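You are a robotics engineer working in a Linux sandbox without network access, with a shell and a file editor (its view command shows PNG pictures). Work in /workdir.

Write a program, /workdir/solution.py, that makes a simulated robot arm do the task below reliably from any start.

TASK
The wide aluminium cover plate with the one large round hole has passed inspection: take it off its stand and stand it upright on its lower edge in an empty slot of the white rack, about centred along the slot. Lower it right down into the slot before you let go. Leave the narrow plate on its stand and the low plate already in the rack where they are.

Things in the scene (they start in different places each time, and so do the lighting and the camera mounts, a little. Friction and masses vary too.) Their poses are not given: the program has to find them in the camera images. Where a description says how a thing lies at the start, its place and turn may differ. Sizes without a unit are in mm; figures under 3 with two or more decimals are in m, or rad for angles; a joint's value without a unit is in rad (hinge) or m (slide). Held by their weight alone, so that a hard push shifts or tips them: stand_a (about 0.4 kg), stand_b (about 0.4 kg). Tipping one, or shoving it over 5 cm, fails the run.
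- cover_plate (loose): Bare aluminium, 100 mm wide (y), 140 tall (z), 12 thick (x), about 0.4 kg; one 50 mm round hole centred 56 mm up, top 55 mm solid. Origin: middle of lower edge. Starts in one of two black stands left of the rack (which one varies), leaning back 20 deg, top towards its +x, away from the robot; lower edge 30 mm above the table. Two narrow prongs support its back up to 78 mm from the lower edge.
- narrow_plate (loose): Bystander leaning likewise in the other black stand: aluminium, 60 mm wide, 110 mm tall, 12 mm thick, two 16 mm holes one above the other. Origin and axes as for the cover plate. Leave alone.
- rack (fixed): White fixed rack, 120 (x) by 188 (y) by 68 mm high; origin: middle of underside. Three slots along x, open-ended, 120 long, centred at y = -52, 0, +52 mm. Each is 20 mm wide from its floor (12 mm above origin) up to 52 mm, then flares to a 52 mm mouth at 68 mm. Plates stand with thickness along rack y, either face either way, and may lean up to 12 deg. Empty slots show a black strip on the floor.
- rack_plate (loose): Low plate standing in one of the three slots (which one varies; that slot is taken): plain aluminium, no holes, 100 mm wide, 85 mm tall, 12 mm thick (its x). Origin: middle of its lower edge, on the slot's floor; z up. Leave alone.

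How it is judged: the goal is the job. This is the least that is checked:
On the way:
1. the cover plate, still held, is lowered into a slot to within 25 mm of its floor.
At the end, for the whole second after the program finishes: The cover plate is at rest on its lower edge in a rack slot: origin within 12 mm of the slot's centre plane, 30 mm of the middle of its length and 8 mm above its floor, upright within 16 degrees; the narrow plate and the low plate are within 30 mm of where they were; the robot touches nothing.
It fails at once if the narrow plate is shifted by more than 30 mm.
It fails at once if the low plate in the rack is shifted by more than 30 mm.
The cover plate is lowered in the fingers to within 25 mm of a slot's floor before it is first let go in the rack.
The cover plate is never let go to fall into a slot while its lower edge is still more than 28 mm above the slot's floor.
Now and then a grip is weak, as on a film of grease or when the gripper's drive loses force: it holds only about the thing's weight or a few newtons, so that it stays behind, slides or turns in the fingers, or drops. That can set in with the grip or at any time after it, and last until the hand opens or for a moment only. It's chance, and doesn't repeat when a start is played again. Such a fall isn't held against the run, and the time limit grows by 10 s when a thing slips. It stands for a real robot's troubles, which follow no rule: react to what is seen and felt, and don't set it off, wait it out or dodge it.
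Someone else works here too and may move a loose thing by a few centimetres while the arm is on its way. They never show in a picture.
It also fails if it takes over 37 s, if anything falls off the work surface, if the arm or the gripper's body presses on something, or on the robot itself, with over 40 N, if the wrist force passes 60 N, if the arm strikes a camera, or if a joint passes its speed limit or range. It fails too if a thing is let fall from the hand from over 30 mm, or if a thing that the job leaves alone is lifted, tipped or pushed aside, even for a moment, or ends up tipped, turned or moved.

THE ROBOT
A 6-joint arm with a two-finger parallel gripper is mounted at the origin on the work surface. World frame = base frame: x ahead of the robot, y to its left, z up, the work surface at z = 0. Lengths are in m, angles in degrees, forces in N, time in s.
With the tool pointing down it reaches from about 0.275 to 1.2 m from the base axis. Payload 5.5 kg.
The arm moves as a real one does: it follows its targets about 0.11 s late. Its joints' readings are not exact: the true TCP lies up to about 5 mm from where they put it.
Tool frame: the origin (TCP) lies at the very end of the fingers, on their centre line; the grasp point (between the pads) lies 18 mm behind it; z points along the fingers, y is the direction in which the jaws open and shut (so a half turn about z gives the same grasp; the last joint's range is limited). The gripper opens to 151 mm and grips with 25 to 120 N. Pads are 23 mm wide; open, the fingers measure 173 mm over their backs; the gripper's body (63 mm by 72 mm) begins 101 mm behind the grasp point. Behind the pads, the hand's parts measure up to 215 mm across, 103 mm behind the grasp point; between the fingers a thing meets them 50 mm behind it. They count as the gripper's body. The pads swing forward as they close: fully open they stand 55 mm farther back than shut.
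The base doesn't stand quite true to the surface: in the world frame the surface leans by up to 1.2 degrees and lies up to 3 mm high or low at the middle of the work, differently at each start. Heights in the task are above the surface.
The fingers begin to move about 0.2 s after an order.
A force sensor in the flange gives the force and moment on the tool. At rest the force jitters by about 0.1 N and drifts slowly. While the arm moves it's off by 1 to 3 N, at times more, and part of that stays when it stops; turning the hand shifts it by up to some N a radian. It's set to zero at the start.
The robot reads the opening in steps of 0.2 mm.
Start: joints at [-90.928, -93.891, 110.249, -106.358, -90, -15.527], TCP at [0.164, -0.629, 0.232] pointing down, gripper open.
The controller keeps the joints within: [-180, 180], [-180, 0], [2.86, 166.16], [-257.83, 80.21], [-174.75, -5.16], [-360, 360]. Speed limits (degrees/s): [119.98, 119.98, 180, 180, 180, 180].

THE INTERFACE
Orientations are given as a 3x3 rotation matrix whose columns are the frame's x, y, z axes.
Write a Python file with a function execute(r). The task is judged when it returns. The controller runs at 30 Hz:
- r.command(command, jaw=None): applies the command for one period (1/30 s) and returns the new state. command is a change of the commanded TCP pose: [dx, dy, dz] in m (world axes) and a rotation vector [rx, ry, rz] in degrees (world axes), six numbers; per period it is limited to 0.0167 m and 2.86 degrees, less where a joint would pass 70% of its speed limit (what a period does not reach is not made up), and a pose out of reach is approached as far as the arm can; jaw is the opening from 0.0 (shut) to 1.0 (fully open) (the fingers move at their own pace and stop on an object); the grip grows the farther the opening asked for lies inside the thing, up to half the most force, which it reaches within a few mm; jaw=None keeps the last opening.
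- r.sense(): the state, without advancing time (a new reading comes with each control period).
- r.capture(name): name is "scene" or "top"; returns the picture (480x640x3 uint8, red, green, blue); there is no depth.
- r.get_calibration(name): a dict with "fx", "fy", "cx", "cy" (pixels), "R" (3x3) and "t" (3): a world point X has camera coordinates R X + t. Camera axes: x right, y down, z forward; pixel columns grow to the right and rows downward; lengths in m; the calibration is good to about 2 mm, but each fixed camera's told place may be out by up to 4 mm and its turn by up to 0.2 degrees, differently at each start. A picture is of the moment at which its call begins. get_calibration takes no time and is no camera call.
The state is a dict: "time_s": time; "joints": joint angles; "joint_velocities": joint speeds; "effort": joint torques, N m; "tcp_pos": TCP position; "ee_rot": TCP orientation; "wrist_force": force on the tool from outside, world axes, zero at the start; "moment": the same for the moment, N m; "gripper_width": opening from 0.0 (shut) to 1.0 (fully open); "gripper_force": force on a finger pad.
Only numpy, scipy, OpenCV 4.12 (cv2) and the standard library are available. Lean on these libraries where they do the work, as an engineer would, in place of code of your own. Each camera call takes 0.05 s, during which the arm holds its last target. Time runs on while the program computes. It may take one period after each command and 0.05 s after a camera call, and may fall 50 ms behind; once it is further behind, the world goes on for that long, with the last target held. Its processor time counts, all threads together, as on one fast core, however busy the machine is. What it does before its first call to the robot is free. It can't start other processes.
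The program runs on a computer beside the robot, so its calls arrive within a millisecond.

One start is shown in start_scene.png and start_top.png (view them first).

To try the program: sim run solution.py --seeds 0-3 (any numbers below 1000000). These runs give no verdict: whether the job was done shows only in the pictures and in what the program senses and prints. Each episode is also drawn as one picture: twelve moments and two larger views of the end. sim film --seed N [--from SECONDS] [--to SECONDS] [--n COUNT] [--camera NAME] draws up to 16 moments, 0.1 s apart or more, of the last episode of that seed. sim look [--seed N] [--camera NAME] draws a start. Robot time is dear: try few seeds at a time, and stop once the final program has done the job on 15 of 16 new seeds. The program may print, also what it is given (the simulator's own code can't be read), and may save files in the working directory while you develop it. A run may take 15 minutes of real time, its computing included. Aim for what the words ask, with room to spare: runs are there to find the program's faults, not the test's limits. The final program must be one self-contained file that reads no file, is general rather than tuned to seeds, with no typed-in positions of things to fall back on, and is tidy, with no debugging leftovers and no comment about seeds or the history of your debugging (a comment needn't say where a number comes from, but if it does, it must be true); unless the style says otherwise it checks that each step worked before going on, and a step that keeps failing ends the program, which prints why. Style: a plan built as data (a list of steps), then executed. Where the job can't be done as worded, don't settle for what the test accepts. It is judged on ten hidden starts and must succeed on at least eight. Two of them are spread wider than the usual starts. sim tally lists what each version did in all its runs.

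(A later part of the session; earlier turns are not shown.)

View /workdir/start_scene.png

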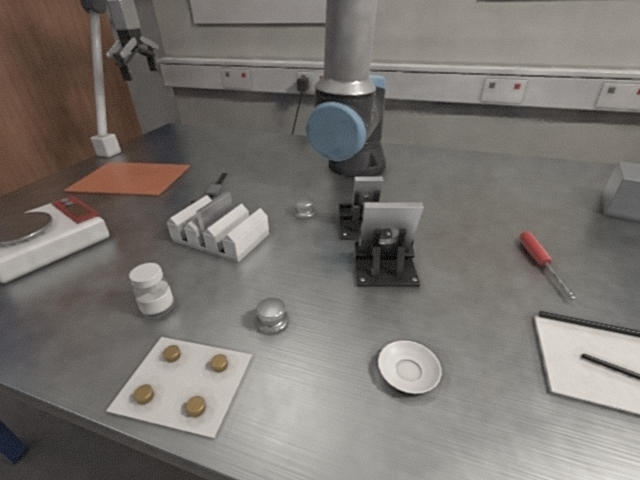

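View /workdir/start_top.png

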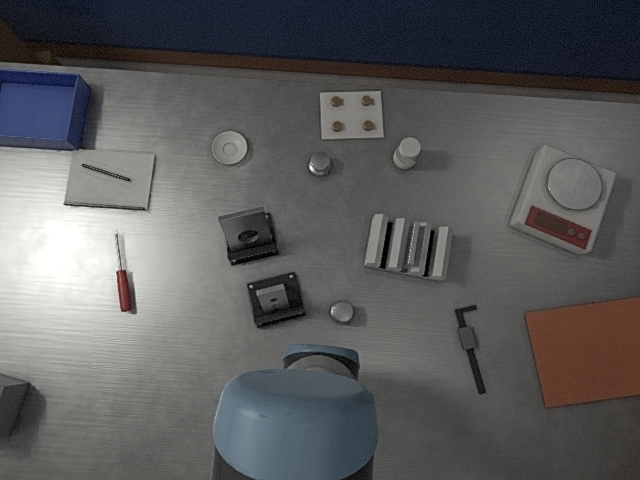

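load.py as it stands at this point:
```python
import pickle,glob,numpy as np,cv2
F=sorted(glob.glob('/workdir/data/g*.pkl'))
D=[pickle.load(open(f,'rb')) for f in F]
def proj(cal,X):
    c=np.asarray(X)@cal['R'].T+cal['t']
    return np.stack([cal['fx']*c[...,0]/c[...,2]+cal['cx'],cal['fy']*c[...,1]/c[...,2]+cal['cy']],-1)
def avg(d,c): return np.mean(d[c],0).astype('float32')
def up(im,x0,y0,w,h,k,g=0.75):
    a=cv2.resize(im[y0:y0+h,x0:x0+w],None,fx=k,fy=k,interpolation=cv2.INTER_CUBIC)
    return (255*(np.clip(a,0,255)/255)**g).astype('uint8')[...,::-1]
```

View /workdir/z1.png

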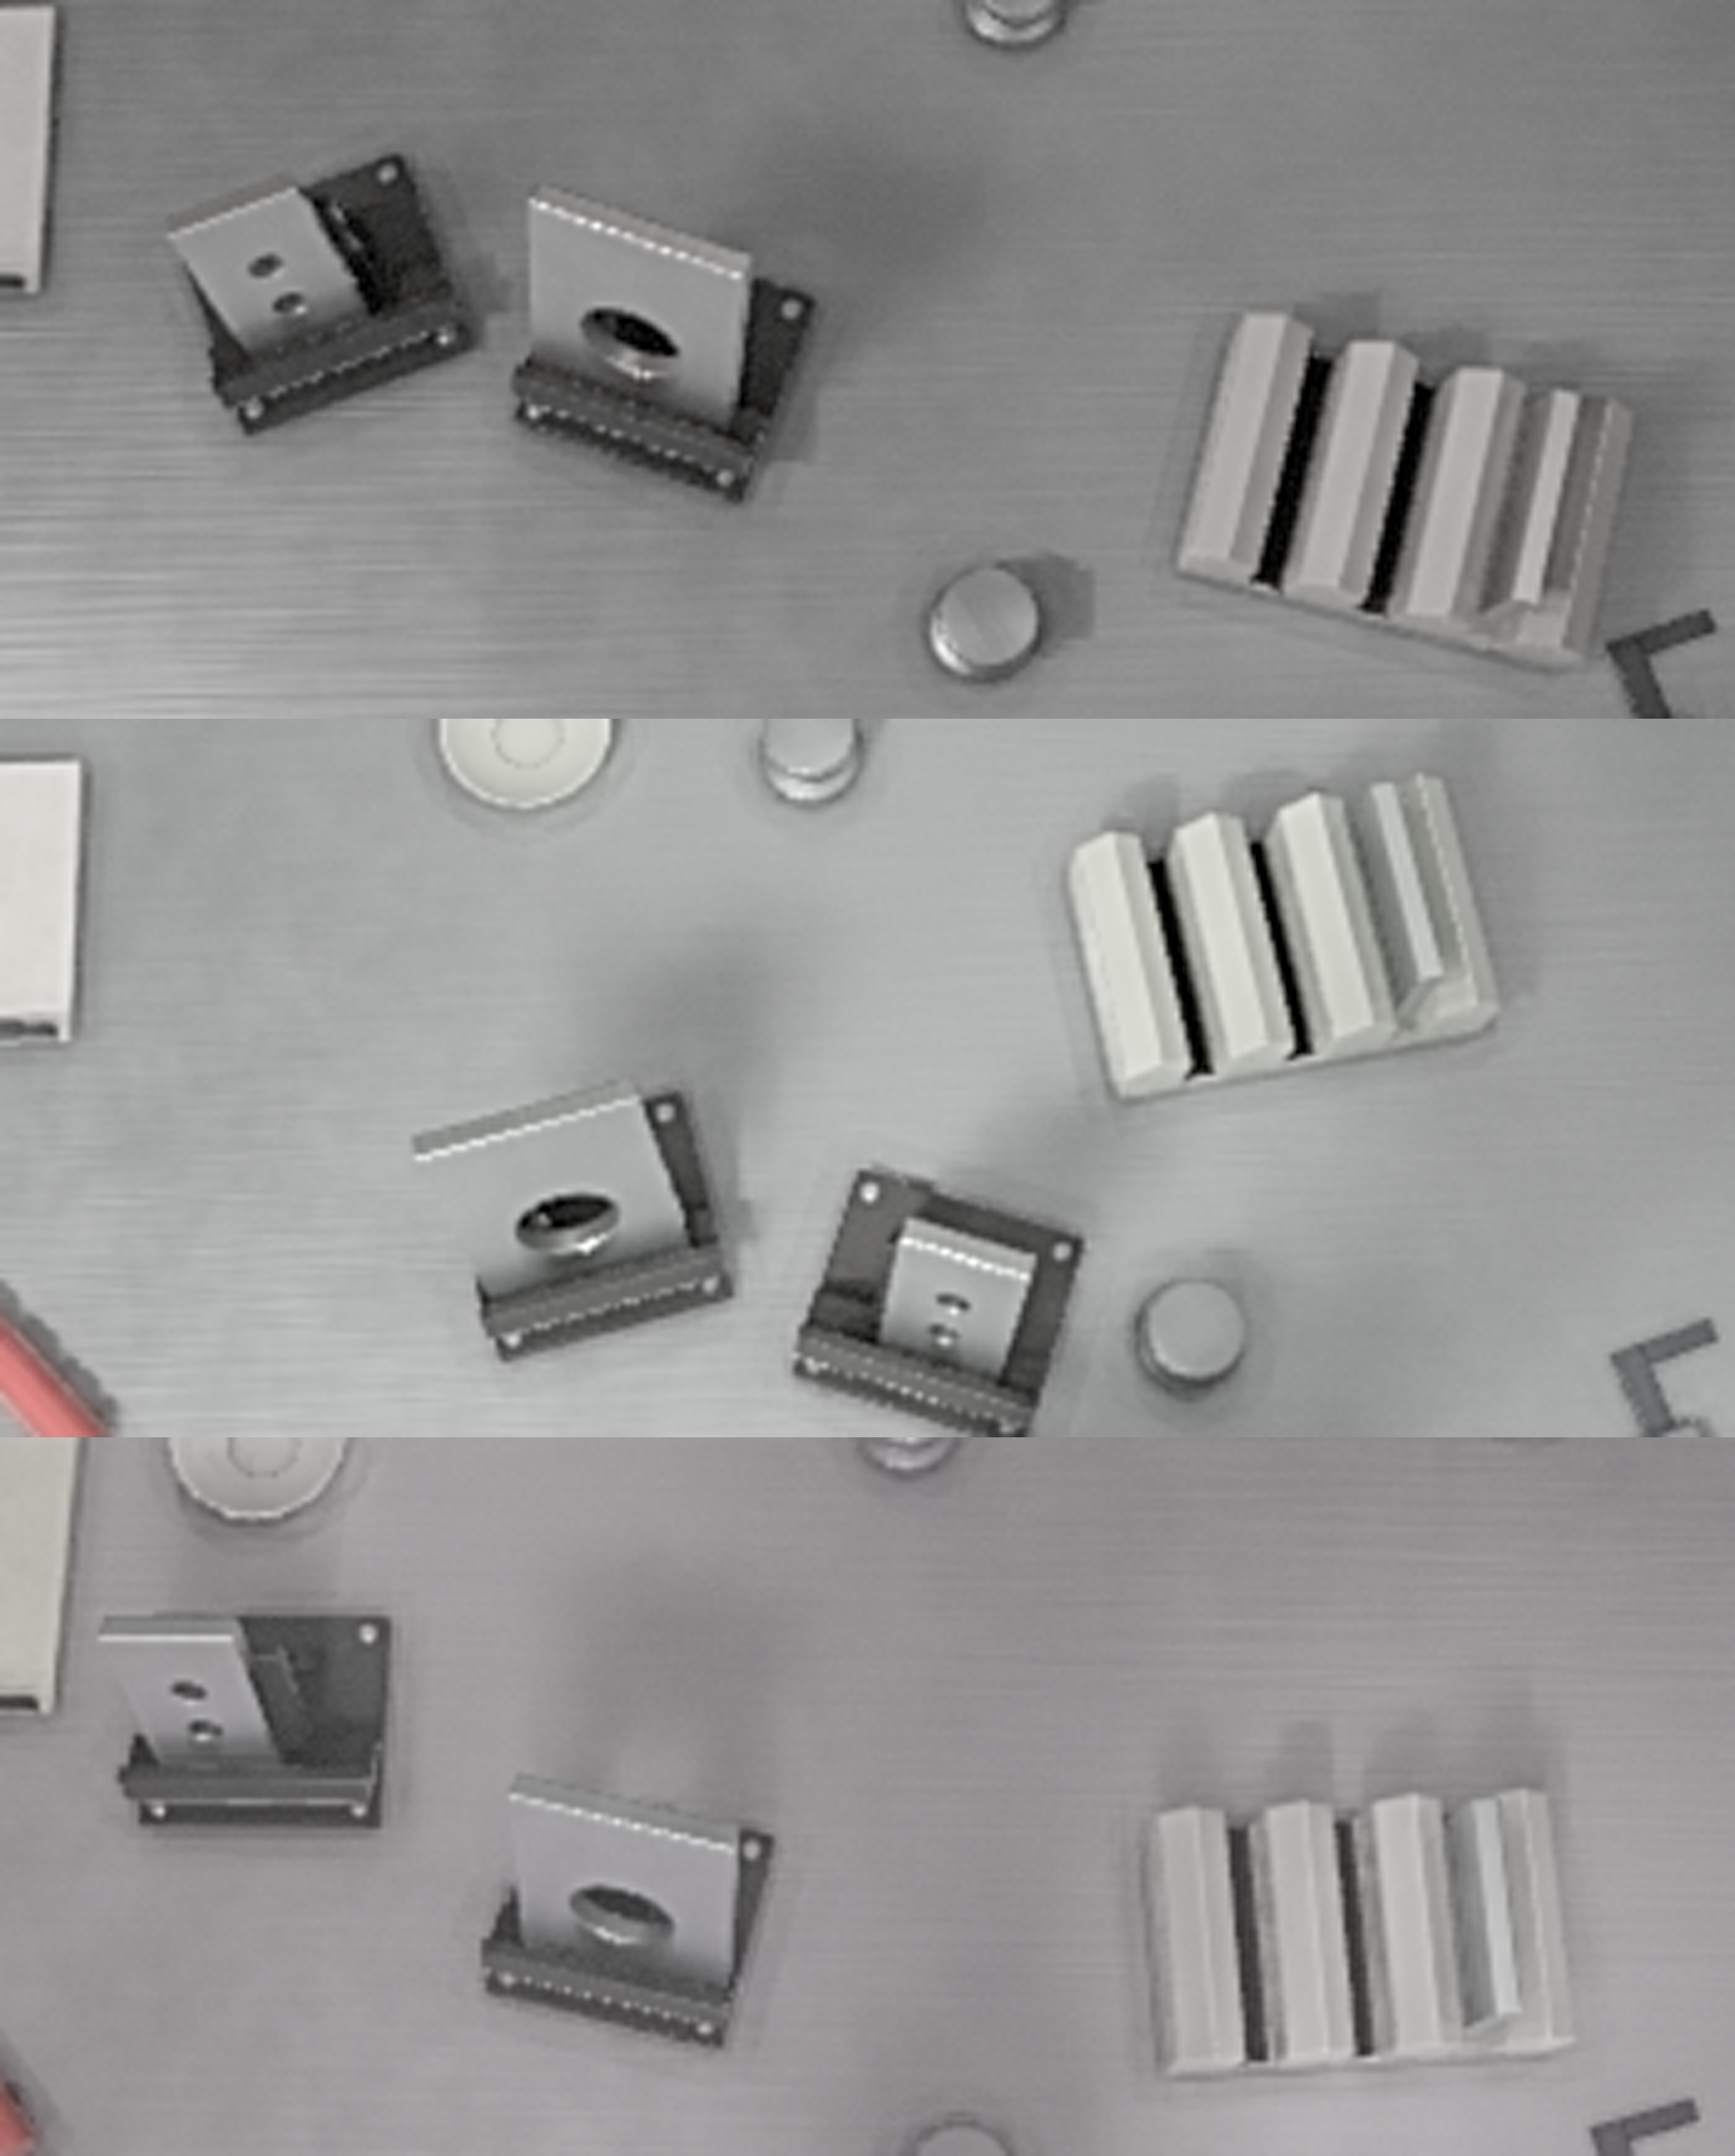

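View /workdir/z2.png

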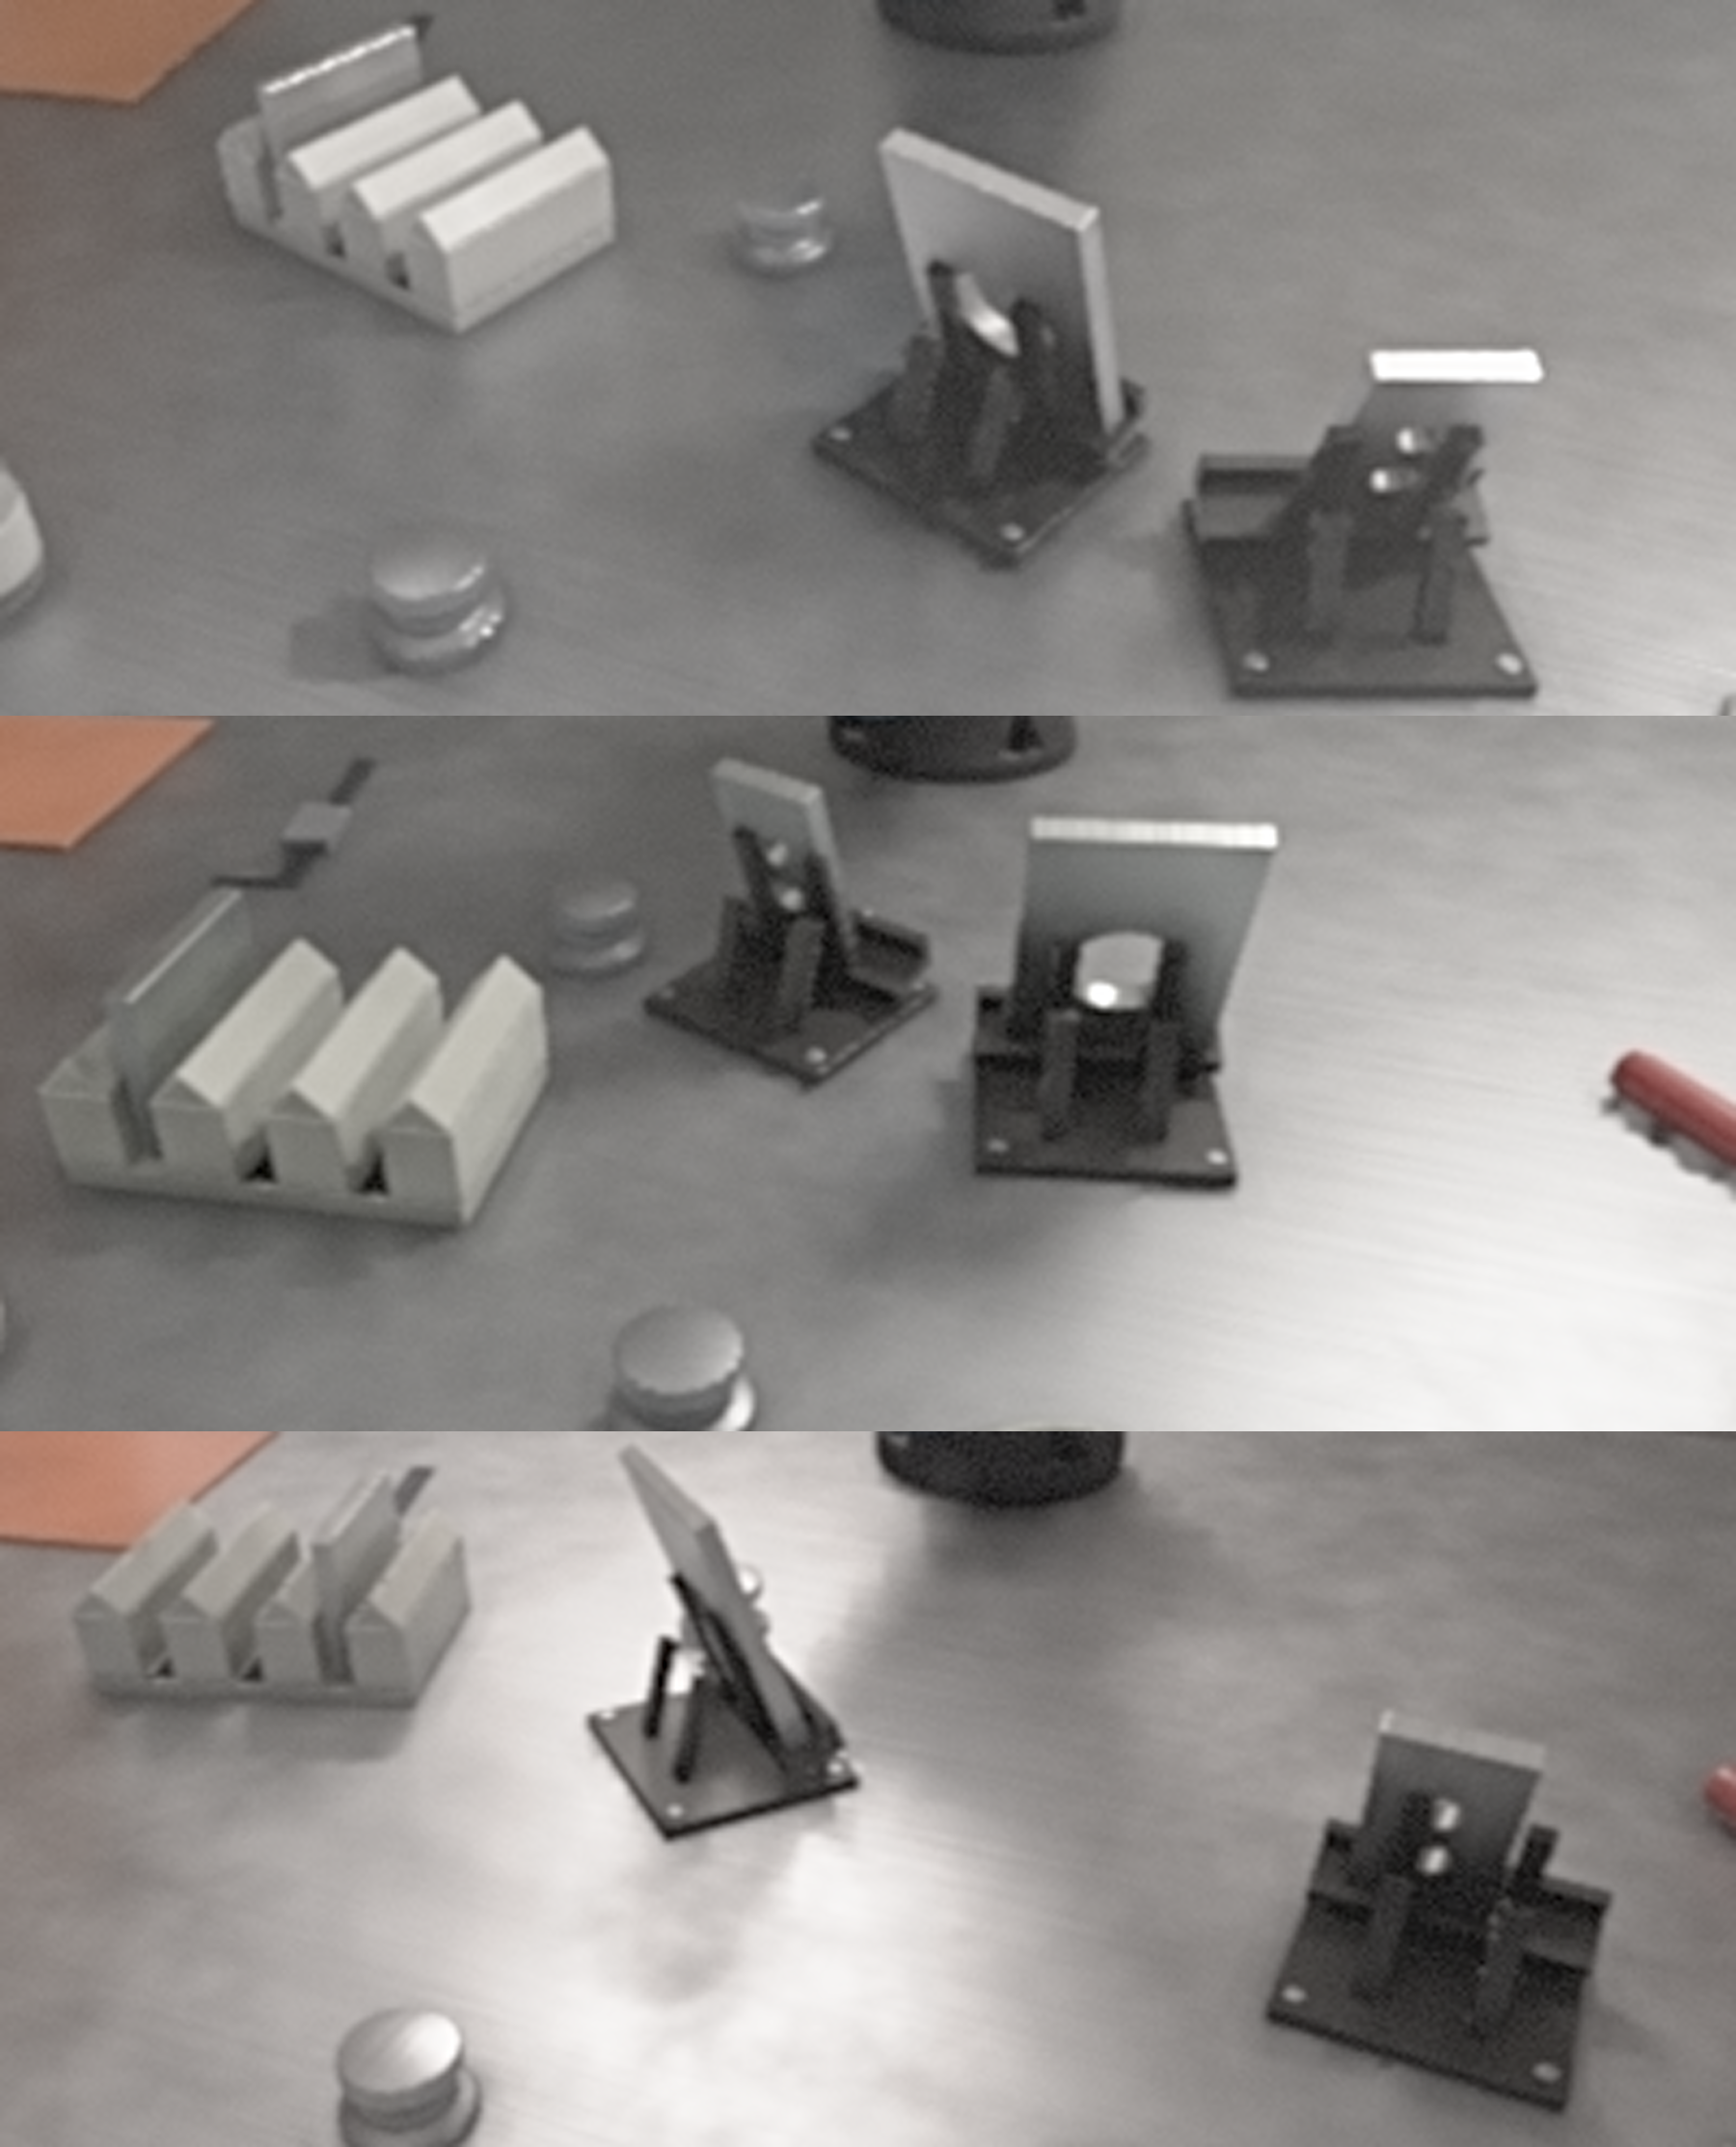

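```bash
cd /workdir; cat > vis.py <<'E'
import numpy as np, cv2
from scipy.spatial import ConvexHull
from scipy.spatial.transform import Rotation as Rot
from scipy.optimize import minimize
def pose(p=(0,0,0),rv=(0,0,0)):
    T=np.eye(4); T[:3,:3]=cv2.Rodrigues(np.array(rv,float))[0]; T[:3,3]=p; return T
def apply(T,X): return X@T[:3,:3].T+T[:3,3]
class View:
    def __init__(s,img,cal):
        s.cal=cal; s.img=img
        K=np.array([[cal['fx'],0,cal['cx']],[0,cal['fy'],cal['cy']],[0,0,1]])
        s.P=K@np.c_[cal['R'],cal['t']]; s.eye=-cal['R'].T@cal['t']
        s.g=np.log(cv2.cvtColor(img,cv2.COLOR_RGB2GRAY)+15)
        b=cv2.GaussianBlur(s.g,(0,0),0.6)
        gx=cv2.Scharr(b,-1,1,0,scale=1/32); gy=cv2.Scharr(b,-1,0,1,scale=1/32)
        n=cv2.GaussianBlur(gx*gx+gy*gy,(0,0),1.5)+0.02**2
        s.E=cv2.merge([(gx*gx-gy*gy)/n,2*gx*gy/n])
    def px(s,X):
        h=X@s.P[:,:3].T+s.P[:,3]; return h[...,:2]/h[...,2:]
    def ray(s,uv,z):
        d=np.linalg.solve(s.P[:,:3],np.r_[uv,1]); return s.eye+d*(z-s.eye[2])/d[2]
E
cat > m1.py <<'E'
from load import *; from vis import *
out=[];out2=[]
for d in D:
    v=View(avg(d,'top'),d['top_cal']); vs=View(avg(d,'scene'),d['scene_cal'])
    bg=cv2.morphologyEx(cv2.GaussianBlur(v.g,(0,0),1),cv2.MORPH_CLOSE,np.ones((61,61),np.uint8))
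    bg=np.log(cv2.medianBlur(cv2.cvtColor(v.img,cv2.COLOR_RGB2GRAY).astype('uint8'),101)+15.)
    m=(v.g-bg<-0.35).astype('uint8')
    out.append(m*255)
    m=cv2.morphologyEx(m,cv2.MORPH_CLOSE,np.ones((5,5),np.uint8))
cv2.imwrite('z1.png',np.vstack([np.hstack(out[i:i+3]) for i in range(0,12,3)])[::2,::2])
# rectified views
d=D[6];v=View(avg(d,'top'),d['top_cal']); vs=View(avg(d,'scene'),d['scene_cal'])
c=v.ray((183,226),0.005);print(c)
g=np.arange(-100,100,0.25)/1000
X=np.stack(np.broadcast_arrays(c[0]-g[:,None],c[1]-g[None],0.005),-1)
o=[]
for w in (v,vs):
    im=cv2.remap(w.img,w.px(X).astype('f4'),None,cv2.INTER_CUBIC); im=(255*(np.clip(im,0,255)/255)**.6).astype('uint8')
    for k in range(0,800,40): im[k,::4]=(0,0,255); im[::4,k]=(0,0,255)
    o.append(im)
cv2.imwrite('z2.png',np.hstack(o))
E
python m1.py
cat > exp1.py <<'E'
import numpy as np
def execute(r):
    np.set_printoptions(precision=3,suppress=True,linewidth=200)
    def p(s): print(round(s['time_s'],2),round(s['gripper_width']*151,1),round(s['gripper_force'],1),s['wrist_force'],s['moment'],s['tcp_pos'])
    for i in range(75):
        s=r.command([0]*6,0.3 if i<40 else 0.0)
        if i%3==0:p(s)
    for i in range(45):
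        v=0.012*np.sin(np.pi*min(i,30)/30)
        s=r.command([v,0,v/2,0,0,0],0.3)
        if i%2==0:p(s)
E
sim run exp1.py --seeds 0
```

View /workdir/z1.png

View /workdir/z2.png

```text
[0.56317144 0.33689233 0.005     ]
seed 0: ran (5.3 s)
  peaks (forces smoothed over 0.04 s; joint_speed as a share of its limit): {'wrist_N': 2.21, 'joint_speed': 0.25}
  printed:
    0.03 150.9 0.0 [ 0.191  0.087 -0.004] [ 0.001 -0.     0.   ] [ 0.164 -0.629  0.232]
    0.13 150.9 0.0 [-0.121 -0.131  0.096] [-0.001  0.001  0.013] [ 0.164 -0.629  0.232]
    0.23 148.3 0.0 [-0.033 -0.054 -0.052] [ 0.006 -0.002  0.001] [ 0.164 -0.629  0.232]
    0.33 136.8 0.0 [-0.056  0.013 -0.106] [-0.003  0.002 -0.   ] [ 0.164 -0.629  0.232]
    0.43 121.7 0.0 [-0.051 -0.138 -0.11 ] [-0.007  0.004  0.013] [ 0.164 -0.629  0.232]
    0.53 103.3 0.0 [-0.095  0.006  0.03 ] [ 0.004 -0.01  -0.003] [ 0.164 -0.629  0.232]
    0.63 83.4 0.0 [-0.031 -0.186 -0.363] [-0.009  0.009  0.001] [ 0.164 -0.629  0.232]
    0.73 67.3 0.0 [-0.074 -0.106 -0.203] [-0.019 -0.011  0.005] [ 0.164 -0.629  0.232]
    0.83 51.3 0.0 [-0.    -0.209 -0.032] [-0.01   0.014  0.   ] [ 0.164 -0.629  0.232]
    0.93 45.4 0.0 [-0.034 -0.034 -0.18 ] [-0.    -0.009 -0.004] [ 0.164 -0.629  0.232]
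    1.03 45.4 0.0 [ 0.047 -0.086  0.055] [-0.001 -0.005 -0.001] [ 0.164 -0.629  0.232]
    1.13 45.4 0.0 [ 0.086 -0.043  0.019] [-0.002 -0.006 -0.007] [ 0.164 -0.629  0.232]
    1.23 45.4 0.0 [-0.063 -0.25  -0.151] [-0.001  0.013 -0.005] [ 0.164 -0.629  0.232]
    1.33 45.4 0.0 [-0.026 -0.058  0.009] [-0.01  -0.004 -0.006] [ 0.164 -0.629  0.232]
    1.43 45.4 0.0 [ 0.018 -0.284  0.096] [-0.007  0.001 -0.015] [ 0.164 -0.629  0.232]
    1.53 45.4 0.0 [ 0.009 -0.079  0.04 ] [ 0.002  0.002 -0.009] [ 0.164 -0.629  0.232]
    1.63 31.0 0.0 [-0.038 -0.202  0.052] [-0.007 -0.009 -0.017] [ 0.164 -0.629  0.232]
    1.73 15.0 0.0 [-0.028 -0.133 -0.168] [-0.013 -0.013 -0.006] [ 0.164 -0.629  0.232]
    1.83 0.4 0.0 [ 0.058 -0.17  -0.138] [-0.012 -0.018 -0.002] [ 0.164 -0.629  0.232]
    1.93 0.0 0.0 [ 0.139 -0.05   0.026] [ 0.01  -0.006 -0.002] [ 0.164 -0.629  0.232]
    2.03 0.0 0.0 [ 0.171 -0.036  0.028] [-0.015  0.005  0.003] [ 0.164 -0.629  0.232]
    2.13 0.0 0.0 [ 0.141 -0.082  0.005] [-0.009 -0.007 -0.   ] [ 0.164 -0.629  0.232]
    2.23 0.0 0.0 [ 0.046  0.01  -0.121] [ 0.003 -0.009 -0.01 ] [ 0.164 -0.629  0.232]
    2.33 -0.0 0.0 [ 0.204  0.13  -0.088] [-0.011  0.01   0.005] [ 0.164 -0.629  0.232]
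    2.43 -0.0 0.0 [-0.008 -0.133 -0.039] [ 0.    -0.004  0.002] [ 0.164 -0.629  0.232]
    2.53 0.0 0.0 [-0.104 -0.077  0.09 ] [-0.002 -0.016 -0.003] [ 0.164 -0.629  0.232]
    2.6 0.0 0.0 [-0.85  -0.168 -0.451] [-0.01   0.132 -0.008] [ 0.164 -0.629  0.232]
    2.67 0.0 0.0 [-1.908  0.174 -1.195] [0.004 0.303 0.009] [ 0.166 -0.629  0.233]
    2.73 3.8 0.0 [-1.598  0.563 -2.223] [-0.007  0.331 -0.008] [ 0.172 -0.629  0.236]
    2.8 14.4 0.0 [-1.222 -0.03  -2.107] [-0.014  0.31   0.001] [ 0.183 -0.629  0.241]
    2.87 25.0 0.0 [-1.657 -0.691 -0.566] [-0.011  0.262 -0.009] [ 0.198 -0.629  0.249]
    2.93 35.6 0.0 [-1.161  0.776 -0.433] [-0.003  0.205  0.009] [ 0.216 -0.629  0.258]
    3.0 44.7 0.0 [-1.847 -1.917  0.037] [-0.013  0.135  0.002] [ 0.237 -0.629  0.269]
    3.07 45.4 0.0 [-0.848  0.774  0.035] [-0.006  0.074  0.003] [ 0.26  -0.629  0.28 ]
    3.13 45.4 0.0 [-0.485  0.121 -0.106] [-0.014  0.004 -0.   ] [ 0.283 -0.629  0.292]
    3.2 45.4 0.0 [-0.356 -0.631 -0.123] [-0.01  -0.057 -0.002] [ 0.307 -0.629  0.304]
    3.27 45.4 0.0 [ 0.946 -0.118  1.134] [ 0.005 -0.127 -0.006] [ 0.329 -0.629  0.315]
    3.33 45.4 0.0 [ 1.365 -0.534 -0.206] [ 0.007 -0.205 -0.005] [ 0.349 -0.629  0.325]
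    3.4 45.4 0.0 [ 0.531 -0.461  1.238] [ 0.014 -0.25  -0.004] [ 0.366 -0.629  0.333]
    3.47 45.4 0.0 [1.234 0.267 0.754] [ 0.015 -0.299  0.003] [ 0.379 -0.629  0.34 ]
    3.53 45.4 0.0 [ 2.131  0.365 -0.214] [ 0.02  -0.316  0.003] [ 0.387 -0.629  0.344]
    3.6 45.4 0.0 [ 0.524  0.108 -0.158] [-0.002 -0.191 -0.003] [ 0.391 -0.629  0.346]
    3.67 45.4 0.0 [ 0.008 -0.041 -0.32 ] [-0.004 -0.051 -0.004] [ 0.393 -0.629  0.346]
    3.73 45.4 0.0 [-0.221  0.129 -0.54 ] [ 0.001 -0.012 -0.009] [ 0.393 -0.629  0.346]
    3.8 45.4 0.0 [-0.314  0.048 -0.459] [0.003 0.013 0.003] [ 0.393 -0.629  0.346]
    3.87 45.4 0.0 [-0.346 -0.022 -0.489] [-0.001 -0.002  0.007] [ 0.393 -0.629  0.346]
    3.93 45.4 0.0 [-0.416  0.044 -0.658] [-0.004  0.004 -0.004] [ 0.393 -0.629  0.346]
    4.0 45.4 0.0 [-0.523  0.158 -0.486] [ 0.004  0.012 -0.001] [ 0.393 -0.629  0.346]
seed 0 drawn, picture: /workdir/pics/film_13_0.png
1 run
```

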